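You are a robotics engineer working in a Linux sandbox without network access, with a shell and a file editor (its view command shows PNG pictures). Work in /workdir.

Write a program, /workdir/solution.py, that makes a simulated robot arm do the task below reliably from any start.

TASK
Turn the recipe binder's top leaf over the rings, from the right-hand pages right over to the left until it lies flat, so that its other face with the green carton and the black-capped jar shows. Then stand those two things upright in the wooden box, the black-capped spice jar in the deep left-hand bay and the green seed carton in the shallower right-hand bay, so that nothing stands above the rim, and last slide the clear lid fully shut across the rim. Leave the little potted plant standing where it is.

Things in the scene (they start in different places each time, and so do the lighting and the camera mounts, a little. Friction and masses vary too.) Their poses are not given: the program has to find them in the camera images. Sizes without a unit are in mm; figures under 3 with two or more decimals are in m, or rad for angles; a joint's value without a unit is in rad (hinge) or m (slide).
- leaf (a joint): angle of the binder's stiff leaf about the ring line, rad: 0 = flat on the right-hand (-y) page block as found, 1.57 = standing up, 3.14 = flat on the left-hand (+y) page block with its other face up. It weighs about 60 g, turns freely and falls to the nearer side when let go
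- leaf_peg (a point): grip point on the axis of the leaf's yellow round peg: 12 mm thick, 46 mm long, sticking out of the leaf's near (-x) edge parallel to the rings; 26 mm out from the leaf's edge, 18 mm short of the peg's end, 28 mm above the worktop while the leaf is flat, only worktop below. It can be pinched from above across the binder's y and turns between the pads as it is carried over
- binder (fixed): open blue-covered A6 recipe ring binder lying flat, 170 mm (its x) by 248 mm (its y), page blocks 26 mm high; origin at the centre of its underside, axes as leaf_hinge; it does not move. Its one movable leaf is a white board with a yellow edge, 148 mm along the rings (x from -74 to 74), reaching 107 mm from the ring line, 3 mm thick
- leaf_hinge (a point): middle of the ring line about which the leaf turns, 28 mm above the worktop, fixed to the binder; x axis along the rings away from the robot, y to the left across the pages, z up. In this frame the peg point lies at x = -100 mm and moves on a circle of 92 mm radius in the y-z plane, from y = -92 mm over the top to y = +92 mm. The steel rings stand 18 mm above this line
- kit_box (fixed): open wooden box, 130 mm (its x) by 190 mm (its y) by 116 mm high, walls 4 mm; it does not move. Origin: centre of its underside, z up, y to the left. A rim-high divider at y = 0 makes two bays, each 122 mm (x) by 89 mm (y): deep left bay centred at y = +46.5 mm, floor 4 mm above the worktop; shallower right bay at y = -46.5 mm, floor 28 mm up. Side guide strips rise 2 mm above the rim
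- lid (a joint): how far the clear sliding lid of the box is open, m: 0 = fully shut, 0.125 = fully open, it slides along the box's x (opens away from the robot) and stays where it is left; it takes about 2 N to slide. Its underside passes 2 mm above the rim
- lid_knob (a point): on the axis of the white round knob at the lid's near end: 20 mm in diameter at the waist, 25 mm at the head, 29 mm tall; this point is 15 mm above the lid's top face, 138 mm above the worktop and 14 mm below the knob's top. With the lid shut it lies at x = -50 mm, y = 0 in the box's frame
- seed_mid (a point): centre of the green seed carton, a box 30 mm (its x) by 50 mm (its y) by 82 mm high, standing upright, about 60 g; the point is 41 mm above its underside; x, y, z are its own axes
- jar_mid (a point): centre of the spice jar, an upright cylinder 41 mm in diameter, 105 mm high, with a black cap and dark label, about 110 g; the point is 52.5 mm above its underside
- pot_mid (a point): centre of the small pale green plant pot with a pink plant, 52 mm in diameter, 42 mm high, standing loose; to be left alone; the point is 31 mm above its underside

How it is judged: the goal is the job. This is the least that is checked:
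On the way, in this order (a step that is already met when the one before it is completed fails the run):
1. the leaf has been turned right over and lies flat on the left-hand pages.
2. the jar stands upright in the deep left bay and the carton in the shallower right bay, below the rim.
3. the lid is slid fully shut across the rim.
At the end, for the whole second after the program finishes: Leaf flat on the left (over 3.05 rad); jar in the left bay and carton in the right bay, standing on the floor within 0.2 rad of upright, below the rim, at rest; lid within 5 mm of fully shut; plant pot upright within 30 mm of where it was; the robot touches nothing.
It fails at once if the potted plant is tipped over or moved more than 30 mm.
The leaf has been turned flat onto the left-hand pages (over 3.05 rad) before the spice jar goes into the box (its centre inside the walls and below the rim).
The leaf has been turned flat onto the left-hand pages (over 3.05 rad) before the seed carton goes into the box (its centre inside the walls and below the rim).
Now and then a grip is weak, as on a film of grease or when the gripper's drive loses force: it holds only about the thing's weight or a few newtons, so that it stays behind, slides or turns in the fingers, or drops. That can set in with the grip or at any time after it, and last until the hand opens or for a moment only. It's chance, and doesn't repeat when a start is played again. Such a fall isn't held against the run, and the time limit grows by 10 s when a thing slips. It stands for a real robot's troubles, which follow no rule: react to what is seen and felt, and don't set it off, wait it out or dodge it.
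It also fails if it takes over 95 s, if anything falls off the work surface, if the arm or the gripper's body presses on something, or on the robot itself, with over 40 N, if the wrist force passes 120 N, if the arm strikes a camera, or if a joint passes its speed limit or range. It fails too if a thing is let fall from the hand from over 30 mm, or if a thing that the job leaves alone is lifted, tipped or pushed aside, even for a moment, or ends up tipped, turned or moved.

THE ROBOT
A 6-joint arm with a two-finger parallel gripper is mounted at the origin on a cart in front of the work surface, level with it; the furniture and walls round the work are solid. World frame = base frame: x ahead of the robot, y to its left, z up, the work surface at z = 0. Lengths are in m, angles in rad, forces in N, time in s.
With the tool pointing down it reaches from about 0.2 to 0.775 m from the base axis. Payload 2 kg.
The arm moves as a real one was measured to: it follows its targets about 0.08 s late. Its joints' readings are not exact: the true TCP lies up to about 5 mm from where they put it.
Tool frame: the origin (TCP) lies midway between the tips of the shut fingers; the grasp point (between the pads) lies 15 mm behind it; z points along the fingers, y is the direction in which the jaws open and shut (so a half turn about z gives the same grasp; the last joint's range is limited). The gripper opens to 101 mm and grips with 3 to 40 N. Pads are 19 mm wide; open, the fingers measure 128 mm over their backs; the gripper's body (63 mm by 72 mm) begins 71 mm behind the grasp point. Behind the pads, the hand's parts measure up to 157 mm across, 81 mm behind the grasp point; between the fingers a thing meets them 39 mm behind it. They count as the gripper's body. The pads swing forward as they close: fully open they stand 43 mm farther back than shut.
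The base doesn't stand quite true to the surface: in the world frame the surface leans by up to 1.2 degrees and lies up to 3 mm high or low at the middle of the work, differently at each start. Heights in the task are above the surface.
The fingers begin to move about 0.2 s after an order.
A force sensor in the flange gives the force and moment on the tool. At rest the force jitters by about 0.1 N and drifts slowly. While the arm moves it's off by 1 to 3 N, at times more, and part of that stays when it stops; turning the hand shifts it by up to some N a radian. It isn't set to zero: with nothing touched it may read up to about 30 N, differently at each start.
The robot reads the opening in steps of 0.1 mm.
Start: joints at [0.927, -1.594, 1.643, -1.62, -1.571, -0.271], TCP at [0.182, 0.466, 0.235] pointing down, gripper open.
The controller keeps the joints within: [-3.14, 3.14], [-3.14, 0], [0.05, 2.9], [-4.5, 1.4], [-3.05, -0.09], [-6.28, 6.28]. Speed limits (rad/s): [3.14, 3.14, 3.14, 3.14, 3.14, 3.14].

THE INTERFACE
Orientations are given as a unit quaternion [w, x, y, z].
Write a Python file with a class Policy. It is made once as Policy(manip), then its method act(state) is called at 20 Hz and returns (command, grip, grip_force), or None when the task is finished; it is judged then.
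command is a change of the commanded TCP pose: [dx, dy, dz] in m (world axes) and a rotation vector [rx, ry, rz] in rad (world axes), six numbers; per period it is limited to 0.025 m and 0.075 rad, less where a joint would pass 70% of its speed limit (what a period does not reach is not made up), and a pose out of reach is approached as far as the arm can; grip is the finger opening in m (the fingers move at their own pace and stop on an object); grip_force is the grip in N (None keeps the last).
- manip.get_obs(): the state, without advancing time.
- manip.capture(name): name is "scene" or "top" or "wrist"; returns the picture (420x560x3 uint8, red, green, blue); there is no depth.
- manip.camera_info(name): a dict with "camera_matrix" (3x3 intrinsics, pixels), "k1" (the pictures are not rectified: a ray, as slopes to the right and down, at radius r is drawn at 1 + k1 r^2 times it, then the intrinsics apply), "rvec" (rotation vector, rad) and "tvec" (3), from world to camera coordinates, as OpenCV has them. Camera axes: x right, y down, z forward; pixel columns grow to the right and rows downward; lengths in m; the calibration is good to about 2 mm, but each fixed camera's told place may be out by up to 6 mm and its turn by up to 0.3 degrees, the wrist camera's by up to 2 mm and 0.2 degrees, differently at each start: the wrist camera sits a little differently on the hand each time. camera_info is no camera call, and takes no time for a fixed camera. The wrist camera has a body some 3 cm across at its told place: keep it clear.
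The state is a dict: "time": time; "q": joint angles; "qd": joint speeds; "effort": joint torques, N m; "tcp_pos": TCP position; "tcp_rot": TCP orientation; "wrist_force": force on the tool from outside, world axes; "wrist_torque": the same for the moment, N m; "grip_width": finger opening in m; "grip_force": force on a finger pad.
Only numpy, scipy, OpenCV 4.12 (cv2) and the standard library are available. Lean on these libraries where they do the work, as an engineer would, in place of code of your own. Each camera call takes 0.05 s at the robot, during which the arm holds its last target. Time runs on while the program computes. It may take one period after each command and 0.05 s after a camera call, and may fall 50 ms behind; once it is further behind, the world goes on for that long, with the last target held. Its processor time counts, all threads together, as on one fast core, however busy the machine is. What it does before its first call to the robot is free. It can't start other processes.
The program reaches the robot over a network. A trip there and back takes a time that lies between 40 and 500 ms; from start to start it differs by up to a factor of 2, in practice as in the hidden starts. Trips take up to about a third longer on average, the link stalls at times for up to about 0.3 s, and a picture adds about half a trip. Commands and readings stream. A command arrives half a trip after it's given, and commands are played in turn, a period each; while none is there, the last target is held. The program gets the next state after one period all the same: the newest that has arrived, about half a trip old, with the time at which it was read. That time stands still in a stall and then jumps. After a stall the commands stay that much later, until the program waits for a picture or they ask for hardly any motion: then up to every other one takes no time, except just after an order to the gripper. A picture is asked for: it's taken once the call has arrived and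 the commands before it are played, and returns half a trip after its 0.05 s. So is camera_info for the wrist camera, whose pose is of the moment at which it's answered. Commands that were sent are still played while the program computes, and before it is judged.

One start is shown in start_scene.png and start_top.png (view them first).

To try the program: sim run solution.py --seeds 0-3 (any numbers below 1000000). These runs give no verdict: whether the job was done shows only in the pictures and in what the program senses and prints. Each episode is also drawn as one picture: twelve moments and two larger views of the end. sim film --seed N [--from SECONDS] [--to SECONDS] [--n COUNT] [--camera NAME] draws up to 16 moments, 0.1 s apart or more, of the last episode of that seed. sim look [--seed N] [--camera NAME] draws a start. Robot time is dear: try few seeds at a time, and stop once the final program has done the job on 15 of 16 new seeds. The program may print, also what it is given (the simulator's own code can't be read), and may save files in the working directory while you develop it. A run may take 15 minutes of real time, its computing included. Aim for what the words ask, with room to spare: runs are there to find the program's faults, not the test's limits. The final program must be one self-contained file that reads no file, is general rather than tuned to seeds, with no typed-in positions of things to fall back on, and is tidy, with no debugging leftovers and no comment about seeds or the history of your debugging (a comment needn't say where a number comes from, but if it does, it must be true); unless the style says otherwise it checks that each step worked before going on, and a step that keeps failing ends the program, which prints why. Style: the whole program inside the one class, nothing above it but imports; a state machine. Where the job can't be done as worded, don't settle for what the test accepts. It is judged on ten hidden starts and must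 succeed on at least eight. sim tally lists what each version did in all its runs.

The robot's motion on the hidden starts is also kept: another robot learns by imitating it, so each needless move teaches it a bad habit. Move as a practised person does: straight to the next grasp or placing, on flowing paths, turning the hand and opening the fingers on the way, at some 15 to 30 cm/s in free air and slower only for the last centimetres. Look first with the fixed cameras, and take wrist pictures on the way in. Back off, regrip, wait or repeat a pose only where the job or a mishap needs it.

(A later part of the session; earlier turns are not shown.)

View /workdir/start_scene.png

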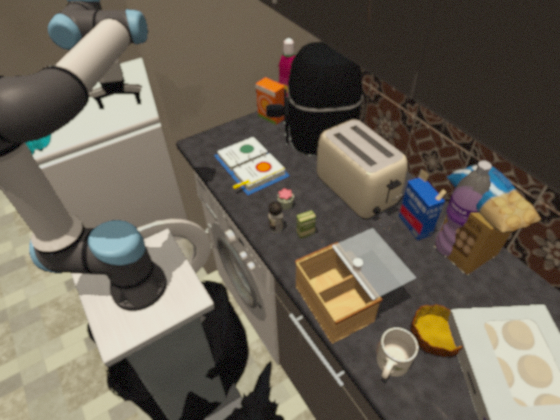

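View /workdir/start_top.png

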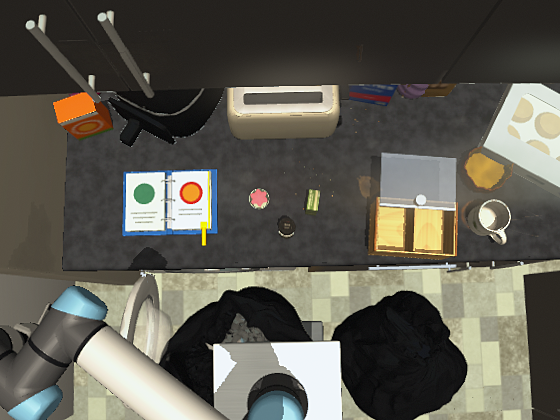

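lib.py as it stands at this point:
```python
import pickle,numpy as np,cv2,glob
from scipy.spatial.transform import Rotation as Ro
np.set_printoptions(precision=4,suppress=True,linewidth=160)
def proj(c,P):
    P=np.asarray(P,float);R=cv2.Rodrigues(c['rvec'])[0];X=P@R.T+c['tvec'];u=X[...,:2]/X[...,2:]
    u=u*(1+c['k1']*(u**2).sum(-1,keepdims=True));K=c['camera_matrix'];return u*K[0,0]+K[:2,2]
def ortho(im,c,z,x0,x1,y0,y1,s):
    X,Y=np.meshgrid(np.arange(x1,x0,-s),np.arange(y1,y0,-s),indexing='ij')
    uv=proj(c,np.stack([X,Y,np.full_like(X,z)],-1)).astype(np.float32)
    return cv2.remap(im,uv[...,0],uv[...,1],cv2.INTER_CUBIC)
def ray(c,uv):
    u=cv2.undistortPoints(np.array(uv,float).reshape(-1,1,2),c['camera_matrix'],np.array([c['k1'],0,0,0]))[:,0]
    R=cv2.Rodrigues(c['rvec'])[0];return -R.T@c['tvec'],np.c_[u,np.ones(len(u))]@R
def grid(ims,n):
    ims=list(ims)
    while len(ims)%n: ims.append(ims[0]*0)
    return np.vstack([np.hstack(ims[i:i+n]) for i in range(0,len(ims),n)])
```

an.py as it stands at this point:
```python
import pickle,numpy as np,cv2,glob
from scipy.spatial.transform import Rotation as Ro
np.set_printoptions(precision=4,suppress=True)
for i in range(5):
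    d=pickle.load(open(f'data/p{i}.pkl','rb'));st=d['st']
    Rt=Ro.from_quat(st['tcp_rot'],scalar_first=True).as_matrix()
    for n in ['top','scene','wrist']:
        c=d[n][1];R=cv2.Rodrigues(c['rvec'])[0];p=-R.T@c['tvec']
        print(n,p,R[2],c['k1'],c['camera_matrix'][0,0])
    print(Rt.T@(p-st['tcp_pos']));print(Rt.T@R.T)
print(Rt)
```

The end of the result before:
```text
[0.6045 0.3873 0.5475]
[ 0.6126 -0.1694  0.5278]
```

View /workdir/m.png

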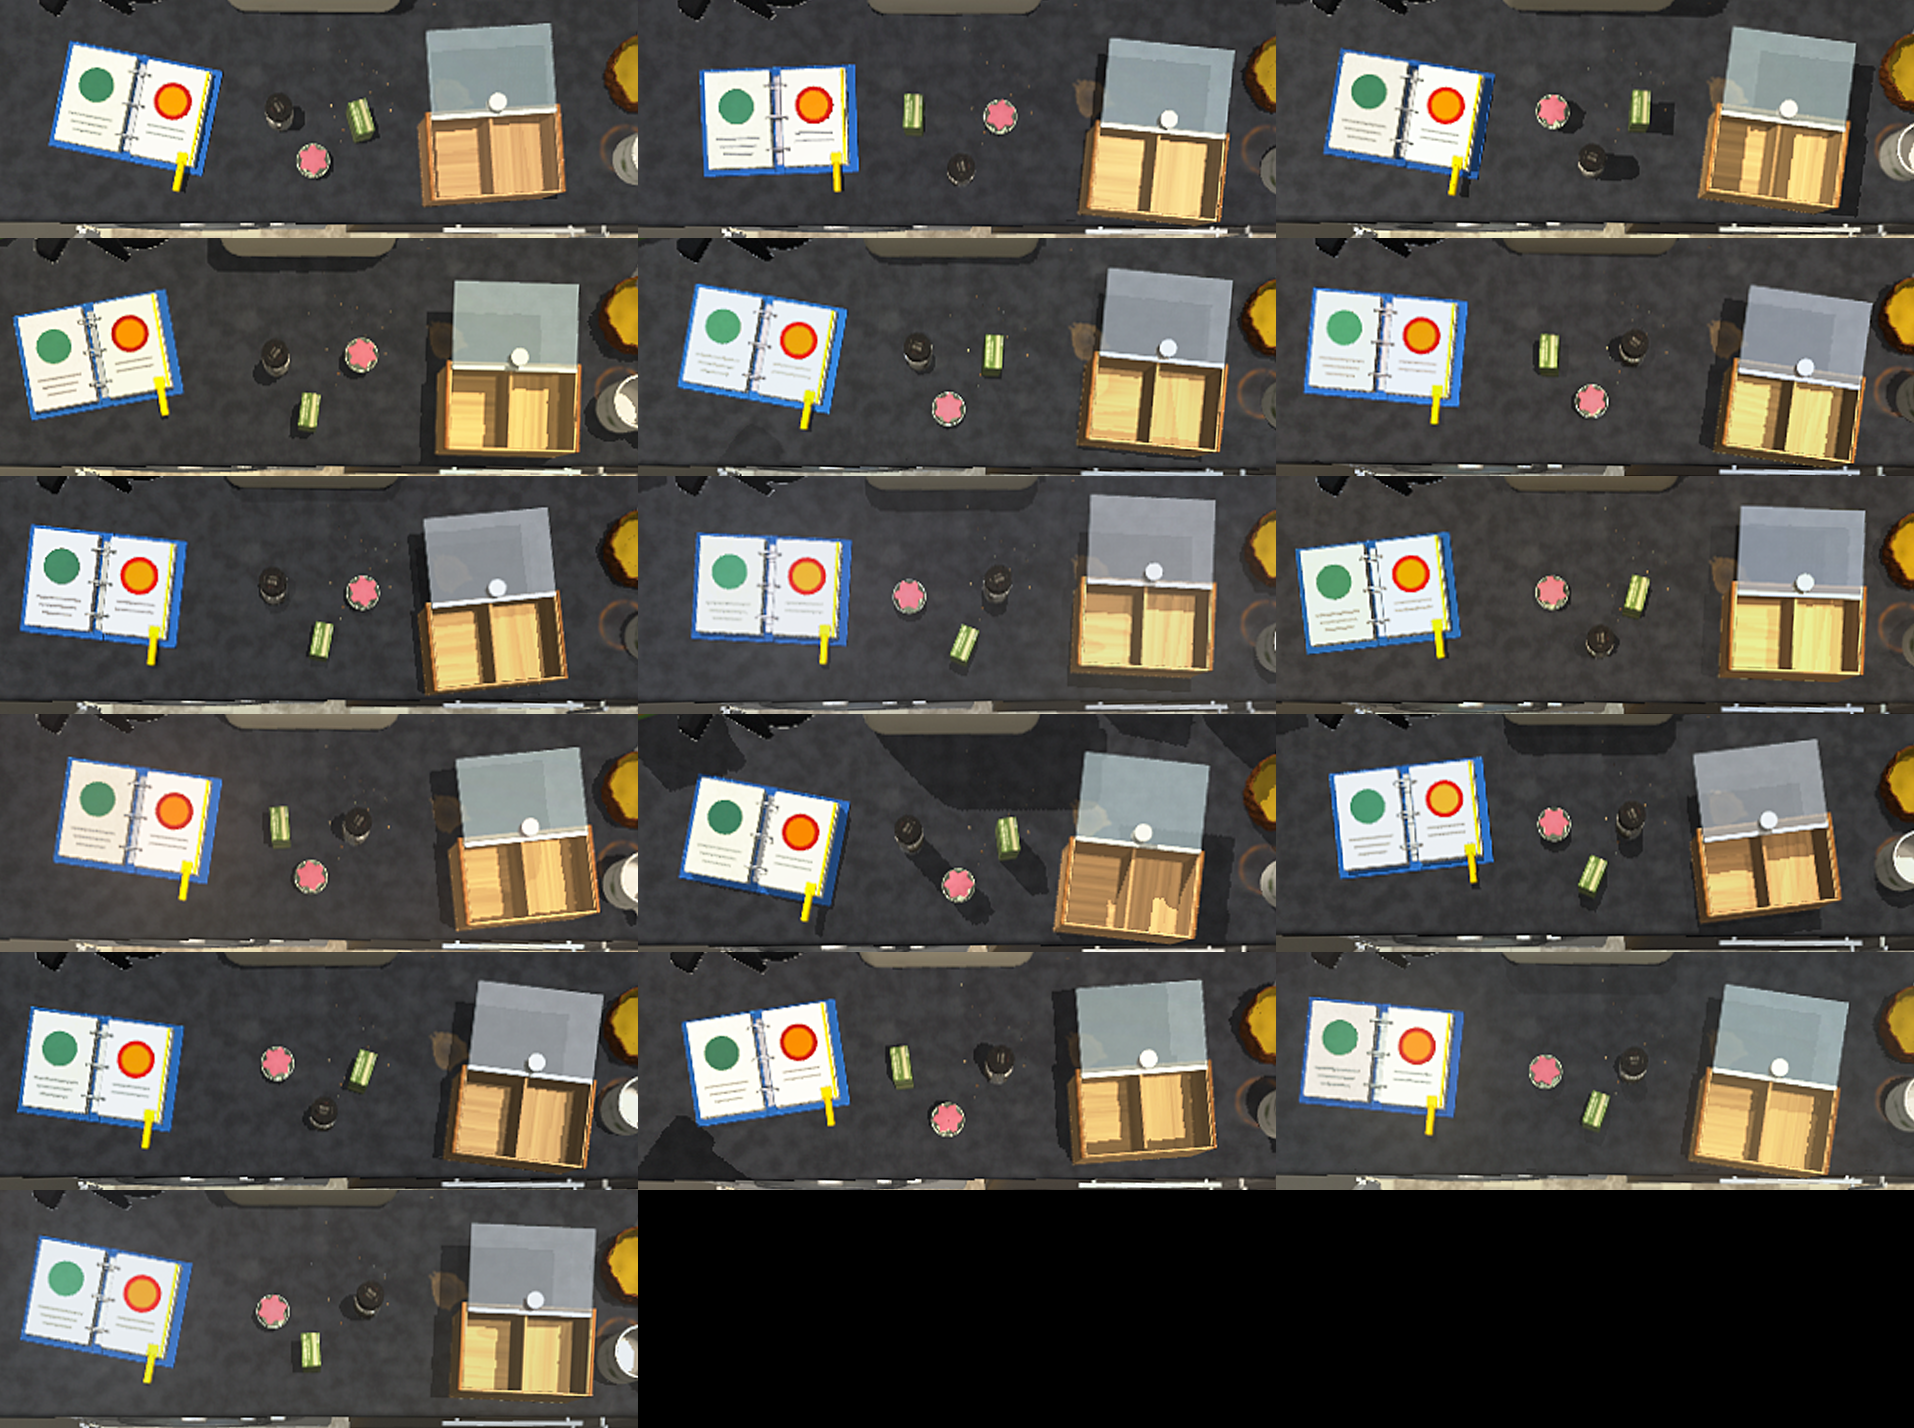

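```bash
cd /workdir; python3 -c "
from lib import *
o=[]
for i in [0,2,5,7,8,9,10,13,14]:
    d=pickle.load(open(f'data/p{i}.pkl','rb'))
    a=ortho(*d['top'],0.105,.37,.57,-.16,.1,.0008);f=a.astype(float)+5
    w=np.log(f[...,0]/f[...,2]);w-=np.median(w)
    o+=[np.uint8(np.clip(f*2,0,255)),np.uint8(np.clip(100+w*400,0,255))[...,None].repeat(3,2)]
    b=cv2.getRectSubPix(d['scene'][0],(104,80),tuple(proj(d['scene'][1],[.48,-.03,.05])))
    o.append(cv2.resize(b,a.shape[1::-1],interpolation=cv2.INTER_CUBIC))
cv2.imwrite('m.png',grid(o,6)[...,::-1])"
```

View /workdir/m.png

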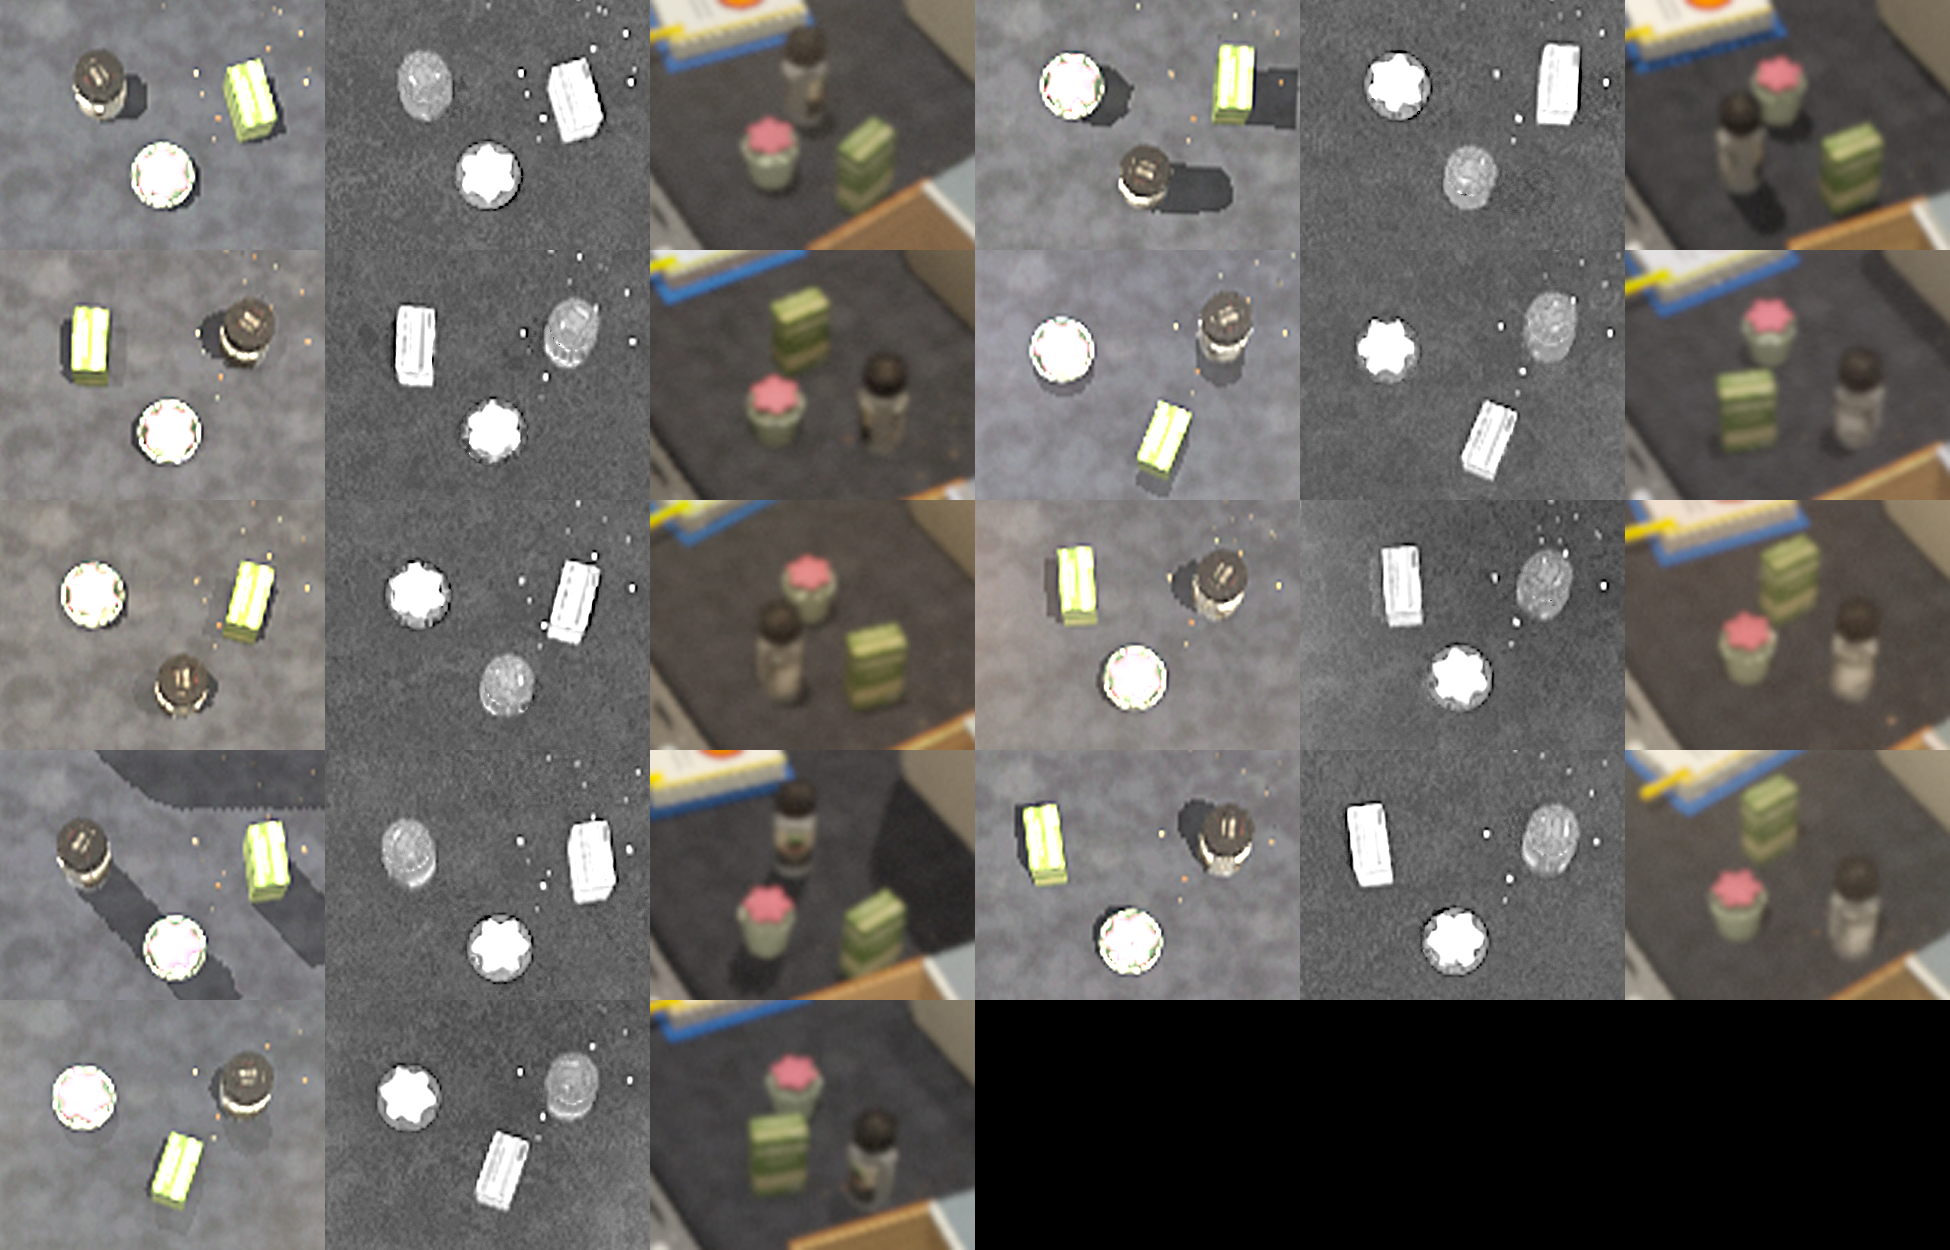

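```bash
cd /workdir; cat > survey.py <<'E'
import numpy as np, pickle, cv2
from scipy.spatial.transform import Rotation as Ro
def proj(c,P):
    P=np.asarray(P,float);R=cv2.Rodrigues(c['rvec'])[0];X=P@R.T+c['tvec'];u=X[...,:2]/X[...,2:]
    u=u*(1+c['k1']*(u**2).sum(-1,keepdims=True));K=c['camera_matrix'];return u*K[0,0]+K[:2,2]
def ortho(im,c,z,x0,x1,y0,y1,s):
    X,Y=np.meshgrid(np.arange(x0,x1,s),np.arange(y0,y1,s))
    uv=proj(c,np.stack([X,Y,np.full_like(X,z)],-1)).astype(np.float32)
    return cv2.remap(im,uv[...,0],uv[...,1],cv2.INTER_LINEAR)
def coarse(im,c):
    out={}
    for n,z,f,k,yr in [('binder',.003,lambda r,g,b:(b-r>.6)|(g>5.2),1,(0.05,.5)),('box',.11,lambda r,g,b:r-b>.5,5,(-.46,-.17)),('carton',.06,lambda r,g,b:(g-b>.2)&(g-r>-.1),5,(-.17,.1)),('jar',.05,lambda r,g,b:(r-b>.08)&(r-b<.4)&(r>g),7,(-.17,.1))]:
        a=np.log(cv2.blur(ortho(im,c,z,.35,.66,*yr,.002),(3,3))+5.);m=np.median(np.log(ortho(im,c,0,.4,.6,-.1,.1,.002)+5.),(0,1));a-=m-m.mean()
        m=cv2.morphologyEx(np.uint8(f(*a.transpose(2,0,1))),cv2.MORPH_OPEN,np.ones((k,k)))
        cs=max(cv2.findContours(m,0,1)[0],key=cv2.contourArea);(x,y),sz,an=cv2.minAreaRect(cs)
        out[n]=np.array([.35+x*.002,yr[0]+y*.002,np.radians((an+45)%90-45)])
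    return out
class Policy:
    def __init__(s,m):
        s.m=m;s.g=s.run();s.w=.1;s.d=[];s.log=[]
    def act(s,st):
        s.st=st
        try: c=next(s.g)
        except StopIteration:
            pickle.dump((s.d,s.log,s.o),open('data/s%d.pkl'%(s.o['binder'][1]*1e4),'wb'));return None
        s.log.append((st,s.p.copy(),s.w))
        return c,s.w,20
    def go(s,p,yaw):
        p0,y0=s.p.copy(),s.y;n=int(max(np.linalg.norm(p-p0)/.25,abs(yaw-y0)/.8,.6)*20)
        for i in range(1,n+1):
            u=(1-np.cos(np.pi*i/n))/2;q=p0+u*(p-p0);y=y0+u*(yaw-y0)
            c=np.r_[q-s.p,0,0,y-s.y];s.p,s.y=q,y
            yield c
        im=s.m.capture('wrist');st=s.m.get_obs();s.d.append((im,s.m.camera_info('wrist'),st));print(s.st['time'],st['time'],(st['tcp_pos']-s.p).round(4),(s.m.get_obs()['tcp_pos']-s.p).round(4),st['grip_width'])
    def run(s):
        s.top=(s.m.capture('top'),s.m.camera_info('top'),s.st);s.d.append(s.top)
        s.o=o=coarse(*s.top[:2]);print(o)
        s.p=s.st['tcp_pos'].copy();R=Ro.from_quat(s.st['tcp_rot'],scalar_first=True).as_matrix();s.y=np.arctan2(R[1,0],R[0,0])
        def at(n,x,y,z): return np.r_[o[n][:2],0]+Ro.from_euler('z',o[n][2]).apply([x,y,z])
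        s.w=.04
        yield from s.go(at('binder',-.1,-.07,.15),o['binder'][2])
        yield from s.go(at('binder',-.1,-.092,.08),o['binder'][2])
        s.w=.07
        yield from s.go(at('binder',-.1,-.092,.17),o['binder'][2])
        yield from s.go(at('jar',0,0,.14),-.8)
        yield from s.go(at('carton',0,0,.13),o['carton'][2]-1.57)
        yield from s.go(at('carton',0,0,.22),o['carton'][2]-1.57)
        s.w=.04
        yield from s.go(at('box',0,.0465,.22),o['box'][2]-1.57)
        yield from s.go(at('box',0,-.0465,.21),o['box'][2]-1.57)
        yield from s.go(at('box',.06,0,.19),o['box'][2]-1.57)
E
python3 -c "
from survey import *
for i in range(16):
    d=pickle.load(open(f'data/p{i}.pkl','rb'));print(np.hstack(list(coarse(*d['top']).values())).round(3).tolist())
"; sim run survey.py --seeds 0-1
```

```text
[0.513, 0.256, -0.202, 0.436, -0.294, 0.059, 0.498, -0.102, 0.245, 0.513, 0.021, 0.0]
[0.493, 0.244, 0.032, 0.404, -0.33, -0.103, 0.506, 0.028, 0.0, 0.423, -0.046, 0.0]
[0.504, 0.259, -0.169, 0.423, -0.305, -0.146, 0.512, -0.109, 0.0, 0.435, -0.035, 0.0]
[0.5, 0.31, 0.177, 0.413, -0.318, -0.019, 0.417, -0.023, -0.124, 0.5, 0.027, 0.0]
[0.51, 0.273, -0.175, 0.42, -0.327, -0.113, 0.504, -0.094, 0.0, 0.509, 0.021, 0.0]
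[0.512, 0.295, -0.1, 0.402, -0.296, -0.142, 0.502, 0.031, -0.055, 0.521, -0.099, 0.0]
[0.51, 0.306, -0.109, 0.415, -0.295, 0.062, 0.428, -0.043, -0.197, 0.515, 0.031, 0.0]
[0.505, 0.257, -0.052, 0.441, -0.263, -0.048, 0.424, -0.051, -0.381, 0.518, -0.102, 0.0]
[0.499, 0.314, 0.111, 0.424, -0.342, -0.043, 0.497, -0.101, -0.245, 0.429, -0.045, 0.0]
[0.517, 0.26, -0.145, 0.422, -0.343, 0.091, 0.509, 0.02, 0.0, 0.512, -0.097, 0.0]
[0.485, 0.27, -0.191, 0.403, -0.292, -0.111, 0.49, -0.116, 0.124, 0.498, 0.035, 0.0]
[0.522, 0.253, 0.106, 0.438, -0.29, 0.119, 0.434, -0.035, -0.391, 0.522, -0.094, 0.0]
[0.499, 0.311, -0.134, 0.412, -0.335, -0.124, 0.498, -0.105, -0.322, 0.433, -0.045, 0.0]
[0.509, 0.263, 0.149, 0.42, -0.311, 0.059, 0.504, 0.047, 0.153, 0.51, -0.104, 0.0]
[0.519, 0.312, -0.124, 0.41, -0.29, -0.153, 0.439, -0.041, -0.322, 0.51, -0.1, 0.0]
[0.508, 0.303, -0.185, 0.423, -0.327, -0.062, 0.433, -0.028, 0.0, 0.515, -0.117, 0.0]
seed 0: ran (13.47 s)
  peaks (forces smoothed over 0.04 s; joint_speed as a share of its limit): {'wrist_N': 2.14, 'joint_speed': 0.26}
  printed:
    {'binder': array([ 0.51280127,  0.25565614, -0.20232155]), 'box': array([ 0.43626897, -0.29357242,  0.05875583]), 'carton': array([ 0.49782355, -0.10229411,  0.24497868]), 'jar': array([0.513, 0.021, 0.   ])}
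    1.9667 2.325 [-0. -0. -0.] [-0.  0.  0.] 0.039984
    3.2 3.6 [-0.0001 -0.     -0.    ] [-0.  0.  0.] 0.039984
    4.3917 4.7417 [0.0001 0.     0.0001] [-0.  0.  0.] 0.06999999999999999
    5.75 6.1167 [-0.     -0.0001 -0.0001] [ 0. -0.  0.] 0.06999999999999999
    6.9833 7.3333 [-0.     -0.0001 -0.    ] [-0. -0. -0.] 0.06999999999999999
    8.0917 8.475 [ 0.0001 -0.      0.0001] [-0. -0.  0.] 0.06999999999999999
    9.2583 9.6167 [-0.0001 -0.0001 -0.    ] [-0. -0. -0.] 0.039984
    10.35 10.7583 [-0.0001 -0.0001 -0.0001] [-0. -0. -0.] 0.039984
    11.5417 11.9083 [ 0.      0.0001 -0.0001] [ 0.  0. -0.] 0.039984
seed 1: ran (13.85 s)
  peaks (forces smoothed over 0.04 s; joint_speed as a share of its limit): {'wrist_N': 2.56, 'joint_speed': 0.33}
  printed:
    {'binder': array([0.50013846, 0.31002475, 0.17670886]), 'box': array([ 0.41321219, -0.31754095, -0.01851629]), 'carton': array([ 0.41669231, -0.02346153, -0.12435498]), 'jar': array([0.5  , 0.027, 0.   ])}
    1.55 1.8667 [-0.0001 -0.     -0.0001] [ 0. -0. -0.] 0.039984
    2.65 2.9917 [-0.0001 -0.     -0.0001] [-0. -0. -0.] 0.039984
    3.7667 4.0833 [0.0002 0.     0.0001] [-0.  0.  0.] 0.06999999999999999
    5.4917 5.8417 [-0.     -0.0001 -0.0001] [-0. -0. -0.] 0.06999999999999999
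    7.1167 7.4417 [ 0. -0.  0.] [-0. -0.  0.] 0.06999999999999999
    8.2333 8.5583 [ 0.0001 -0.0001  0.0001] [ 0. -0.  0.] 0.06999999999999999
    9.7083 10.0417 [-0.0001 -0.     -0.0001] [-0. -0. -0.] 0.039984
    10.8167 11.1667 [-0.0001 -0.0001 -0.0001] [-0. -0. -0.] 0.039984
    11.9417 12.2833 [ 0.      0.0001 -0.    ] [-0. -0. -0.] 0.039984
seed 0 drawn, picture: /workdir/pics/film_18_0.png
seed 1 drawn, picture: /workdir/pics/film_18_1.png
2 run
```

```bash
cd /workdir; ls data/s*; python3 -c "
from lib import *
for f,n in zip(sorted(glob.glob('data/s*.pkl')),['m.png','m2.png']):
    D,L,o=pickle.load(open(f,'rb'))
    cv2.imwrite(n,grid([d[0] for d in D[1:]],3)[...,::-1])
    for im,c,st in D[1:]:
        Rt=Ro.from_quat(st['tcp_rot'],scalar_first=True).as_matrix();R=cv2.Rodrigues(c['rvec'])[0];p=-R.T@c['tvec'];print(Rt.T@(p-st['tcp_pos']),st['wrist_force'],st['q'])
for st,p,w in L[:45]: print(st['time'],p,st['tcp_pos'],st['grip_width'],st['wrist_force'])
"
```

View /workdir/m.png

View /workdir/m2.png

```text
data/s2556.pkl
data/s3100.pkl
[ 0.0876 -0.0155 -0.1742] [ 10.7571   3.7838 -17.5724] [ 0.1755 -1.6833  1.9461 -1.8334 -1.5708  0.3776]
[ 0.0876 -0.0155 -0.1742] [ 10.6915   3.9363 -17.4277] [ 0.1268 -1.6534  2.1107 -2.0278 -1.5708  0.3292]
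[ 0.0876 -0.0155 -0.174 ] [ 11.0032   3.5103 -17.8254] [ 0.1269 -1.7299  1.9331 -1.7746 -1.5708  0.3292]
[ 0.0876 -0.0155 -0.1743] [  9.6106   0.1244 -17.9894] [-0.2233 -1.5222  1.8175 -1.8658 -1.5708  0.5766]
[ 0.0876 -0.0155 -0.1742] [  7.0156  -2.7841 -17.8615] [-0.4697 -1.5274  1.8496 -1.8929 -1.5708  0.8551]
[ 0.0876 -0.0155 -0.174 ] [  6.964   -2.8482 -17.7393] [-0.4695 -1.5715  1.6595 -1.6592 -1.5708  0.8556]
[ 0.0875 -0.0156 -0.1742] [  5.7519  -3.0594 -17.4329] [-0.7903 -1.5937  1.6817 -1.6586 -1.5708  0.7214]
[ 0.0876 -0.0156 -0.1743] [  5.5324  -3.0629 -17.2616] [-0.9029 -1.4549  1.5616 -1.6773 -1.5708  0.6087]
[ 0.0877 -0.0154 -0.1742] [  5.7033  -3.5788 -17.4508] [-0.7642 -1.4022  1.5521 -1.7205 -1.5708  0.7467]
[ 0.0877 -0.0154 -0.1742] [ -3.5931 -10.0833  -4.0699] [ 0.2063 -1.6344  1.9021 -1.8382 -1.5708  0.0292]
[ 0.0877 -0.0155 -0.1742] [ -3.3317 -10.4685  -4.2031] [ 0.1571 -1.5865  2.0478 -2.0316 -1.5708 -0.0195]
[ 0.0876 -0.0155 -0.174 ] [ -3.0453 -10.1971  -4.9594] [ 0.1571 -1.6626  1.8751 -1.784  -1.5708 -0.0196]
[ 0.0876 -0.0155 -0.1742] [-5.641  -7.1504 -4.386 ] [-0.2171 -1.553   1.8493 -1.867  -1.5708  0.5827]
[ 0.0876 -0.0154 -0.1741] [-4.9714 -3.1198 -4.2282] [-0.3831 -1.7574  2.0607 -1.8742 -1.5708  1.3107]
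[ 0.0876 -0.0155 -0.174 ] [-5.0227 -3.3226 -4.7355] [-0.3831 -1.7989  1.8588 -1.6313 -1.5708  1.3113]
[ 0.0876 -0.0156 -0.1742] [-4.8319 -3.5866 -4.4066] [-0.8539 -1.6038  1.6916 -1.6584 -1.5708  0.7351]
[ 0.0875 -0.0155 -0.1743] [-4.885  -3.5153 -4.6015] [-0.9695 -1.4674  1.5757 -1.6788 -1.5708  0.6193]
[ 0.0877 -0.0154 -0.1742] [-5.4708 -3.5838 -4.2893] [-0.8296 -1.4124  1.564  -1.7223 -1.5708  0.7586]
0.0 [0.1829 0.4648 0.2347] [0.1821 0.4657 0.235 ] 0.1008 [  1.5084 -10.0393  -4.4991]
0.2583 [0.1852 0.4624 0.2338] [0.1821 0.4657 0.235 ] 0.1008 [ 1.3433 -9.9036 -4.5562]
0.3 [0.1891 0.4584 0.2324] [0.1821 0.4657 0.235 ] 0.1008 [  1.3428 -10.1758  -4.5095]
0.3667 [0.1944 0.4528 0.2305] [0.1821 0.4656 0.235 ] 0.1008 [  1.7707 -10.0799  -4.519 ]
0.3917 [0.2012 0.4457 0.228 ] [0.1821 0.4657 0.235 ] 0.1008 [  1.461  -10.0868  -4.6155]
0.4333 [0.2092 0.4373 0.2251] [0.1821 0.4657 0.235 ] 0.1008 [  1.3599 -10.0227  -4.7616]
0.5 [0.2185 0.4277 0.2217] [0.1825 0.4652 0.2349] 0.1008 [ 0.983  -9.0545 -3.8978]
0.5417 [0.2288 0.4169 0.2179] [0.1836 0.4641 0.2344] 0.1008 [ 0.9908 -8.6638 -4.103 ]
0.6167 [0.2401 0.4051 0.2137] [0.188  0.4595 0.2328] 0.1008 [ 0.1066 -8.4813 -4.3857]
0.625 [0.2521 0.3925 0.2093] [0.1887 0.4588 0.2326] 0.100464 [ 0.7363 -7.9549 -3.9252]
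0.675 [0.2648 0.3793 0.2047] [0.1938 0.4536 0.2307] 0.097664 [-0.1538 -8.9504 -4.8896]
0.7583 [0.2779 0.3656 0.1999] [0.2053 0.4416 0.2265] 0.090944 [ 0.2423 -8.4625 -5.8197]
0.8167 [0.2913 0.3516 0.195 ] [0.2155 0.431  0.2228] 0.084784 [ 0.0452 -8.5251 -4.9712]
0.85 [0.3048 0.3376 0.19  ] [0.222  0.4242 0.2204] 0.080752 [-0.6941 -9.9281 -4.7244]
0.8833 [0.3182 0.3236 0.1851] [0.229  0.417  0.2179] 0.076496 [-0.3032 -9.6096 -4.3826]
0.9667 [0.3313 0.3099 0.1803] [0.2481 0.3971 0.2109] 0.064176 [ 0.7025 -9.4637 -4.4959]
1.0167 [0.344  0.2966 0.1757] [0.2606 0.3841 0.2064] 0.056 [ -0.098  -10.8652  -3.5208]
1.05 [0.356  0.2841 0.1712] [0.2692 0.3752 0.2032] 0.050288 [ -1.7557 -10.5196  -3.1364]
1.1167 [0.3673 0.2723 0.1671] [0.2868 0.3568 0.1968] 0.040432 [ -1.6621 -10.7783  -4.9497]
1.1583 [0.3776 0.2615 0.1633] [0.298  0.3452 0.1927] 0.039984 [ -2.2948 -11.4207  -5.9456]
1.2167 [0.3869 0.2519 0.1599] [0.3136 0.3288 0.187 ] 0.039984 [ -1.2178 -10.3486  -4.6977]
1.25 [0.3949 0.2435 0.157 ] [0.3224 0.3196 0.1837] 0.039984 [ -1.1625 -10.7519  -4.0496]
1.3 [0.4017 0.2364 0.1545] [0.3353 0.3061 0.1789] 0.039984 [ -1.9723 -10.8259  -2.6328]
1.3583 [0.407  0.2308 0.1526] [0.3498 0.291  0.1736] 0.039984 [ -0.9147 -10.7201  -3.8568]
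1.3917 [0.4109 0.2268 0.1511] [0.3576 0.2828 0.1707] 0.039984 [ -0.6559 -10.3536  -4.8147]
1.4667 [0.4132 0.2244 0.1503] [0.3738 0.2657 0.1648] 0.039984 [-1.21   -9.9303 -5.667 ]
1.5083 [0.414  0.2235 0.15  ] [0.382  0.2572 0.1618] 0.039984 [ -2.2242 -10.7393  -4.3028]
1.55 [0.4141 0.2232 0.1488] [0.3892 0.2496 0.1591] 0.039984 [ -2.1848 -10.3111  -4.4904]
2.1083 [0.4143 0.2221 0.1453] [0.414  0.2235 0.15  ] 0.039984 [-3.3684 -9.9385 -4.5073]
2.15 [0.4146 0.2204 0.1397] [0.414  0.2235 0.15  ] 0.039984 [ -3.424  -10.2464  -4.3482]
2.2083 [0.415  0.2181 0.1325] [0.414  0.2235 0.15  ] 0.039984 [ -3.2511 -10.351   -4.2978]
2.2583 [0.4154 0.2155 0.1241] [0.414  0.2235 0.15  ] 0.039984 [-3.3541 -9.9508 -3.88  ]
2.3083 [0.4159 0.2127 0.115 ] [0.4141 0.2234 0.1494] 0.039984 [-3.1912 -9.7897 -3.3464]
2.3583 [0.4164 0.2099 0.1059] [0.4143 0.2227 0.1474] 0.039984 [-3.0501 -9.9096 -2.9243]
2.4 [0.4169 0.2073 0.0975] [0.4146 0.2217 0.1442] 0.039984 [ -2.8767 -10.3476  -2.5894]
2.4583 [0.4173 0.2051 0.0903] [0.415  0.2196 0.1373] 0.039984 [ -3.2908 -10.3041  -3.6544]
2.5 [0.4176 0.2033 0.0847] [0.4153 0.2177 0.1312] 0.039984 [ -2.4439 -10.0808  -4.4429]
2.5417 [0.4178 0.2022 0.0812] [0.4155 0.2158 0.1249] 0.039984 [-3.1494 -9.5798 -3.4611]
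2.6 [0.4179 0.2019 0.08  ] [0.4161 0.2128 0.1152] 0.039984 [-3.1299 -9.7034 -3.8364]
2.65 [0.4179 0.2019 0.0815] [0.4161 0.2105 0.1079] 0.039984 [ -3.0871 -10.0402  -3.5156]
3.2167 [0.4179 0.2019 0.086 ] [0.4179 0.2019 0.08  ] 0.039984 [ -3.0681 -10.1423  -3.9114]
3.2667 [0.4179 0.2019 0.0932] [0.4179 0.2019 0.08  ] 0.039984 [ -3.1509 -10.1973  -4.0826]
3.3167 [0.4179 0.2019 0.1025] [0.4178 0.2019 0.08  ] 0.039984 [ -3.2149 -10.0691  -4.0096]
3.3583 [0.4179 0.2019 0.1134] [0.4179 0.2019 0.08  ] 0.039984 [ -3.348  -10.0499  -4.1347]
3.4083 [0.4179 0.2019 0.125 ] [0.4178 0.2019 0.0801] 0.039984 [ -2.9026 -10.4256  -4.3479]
```

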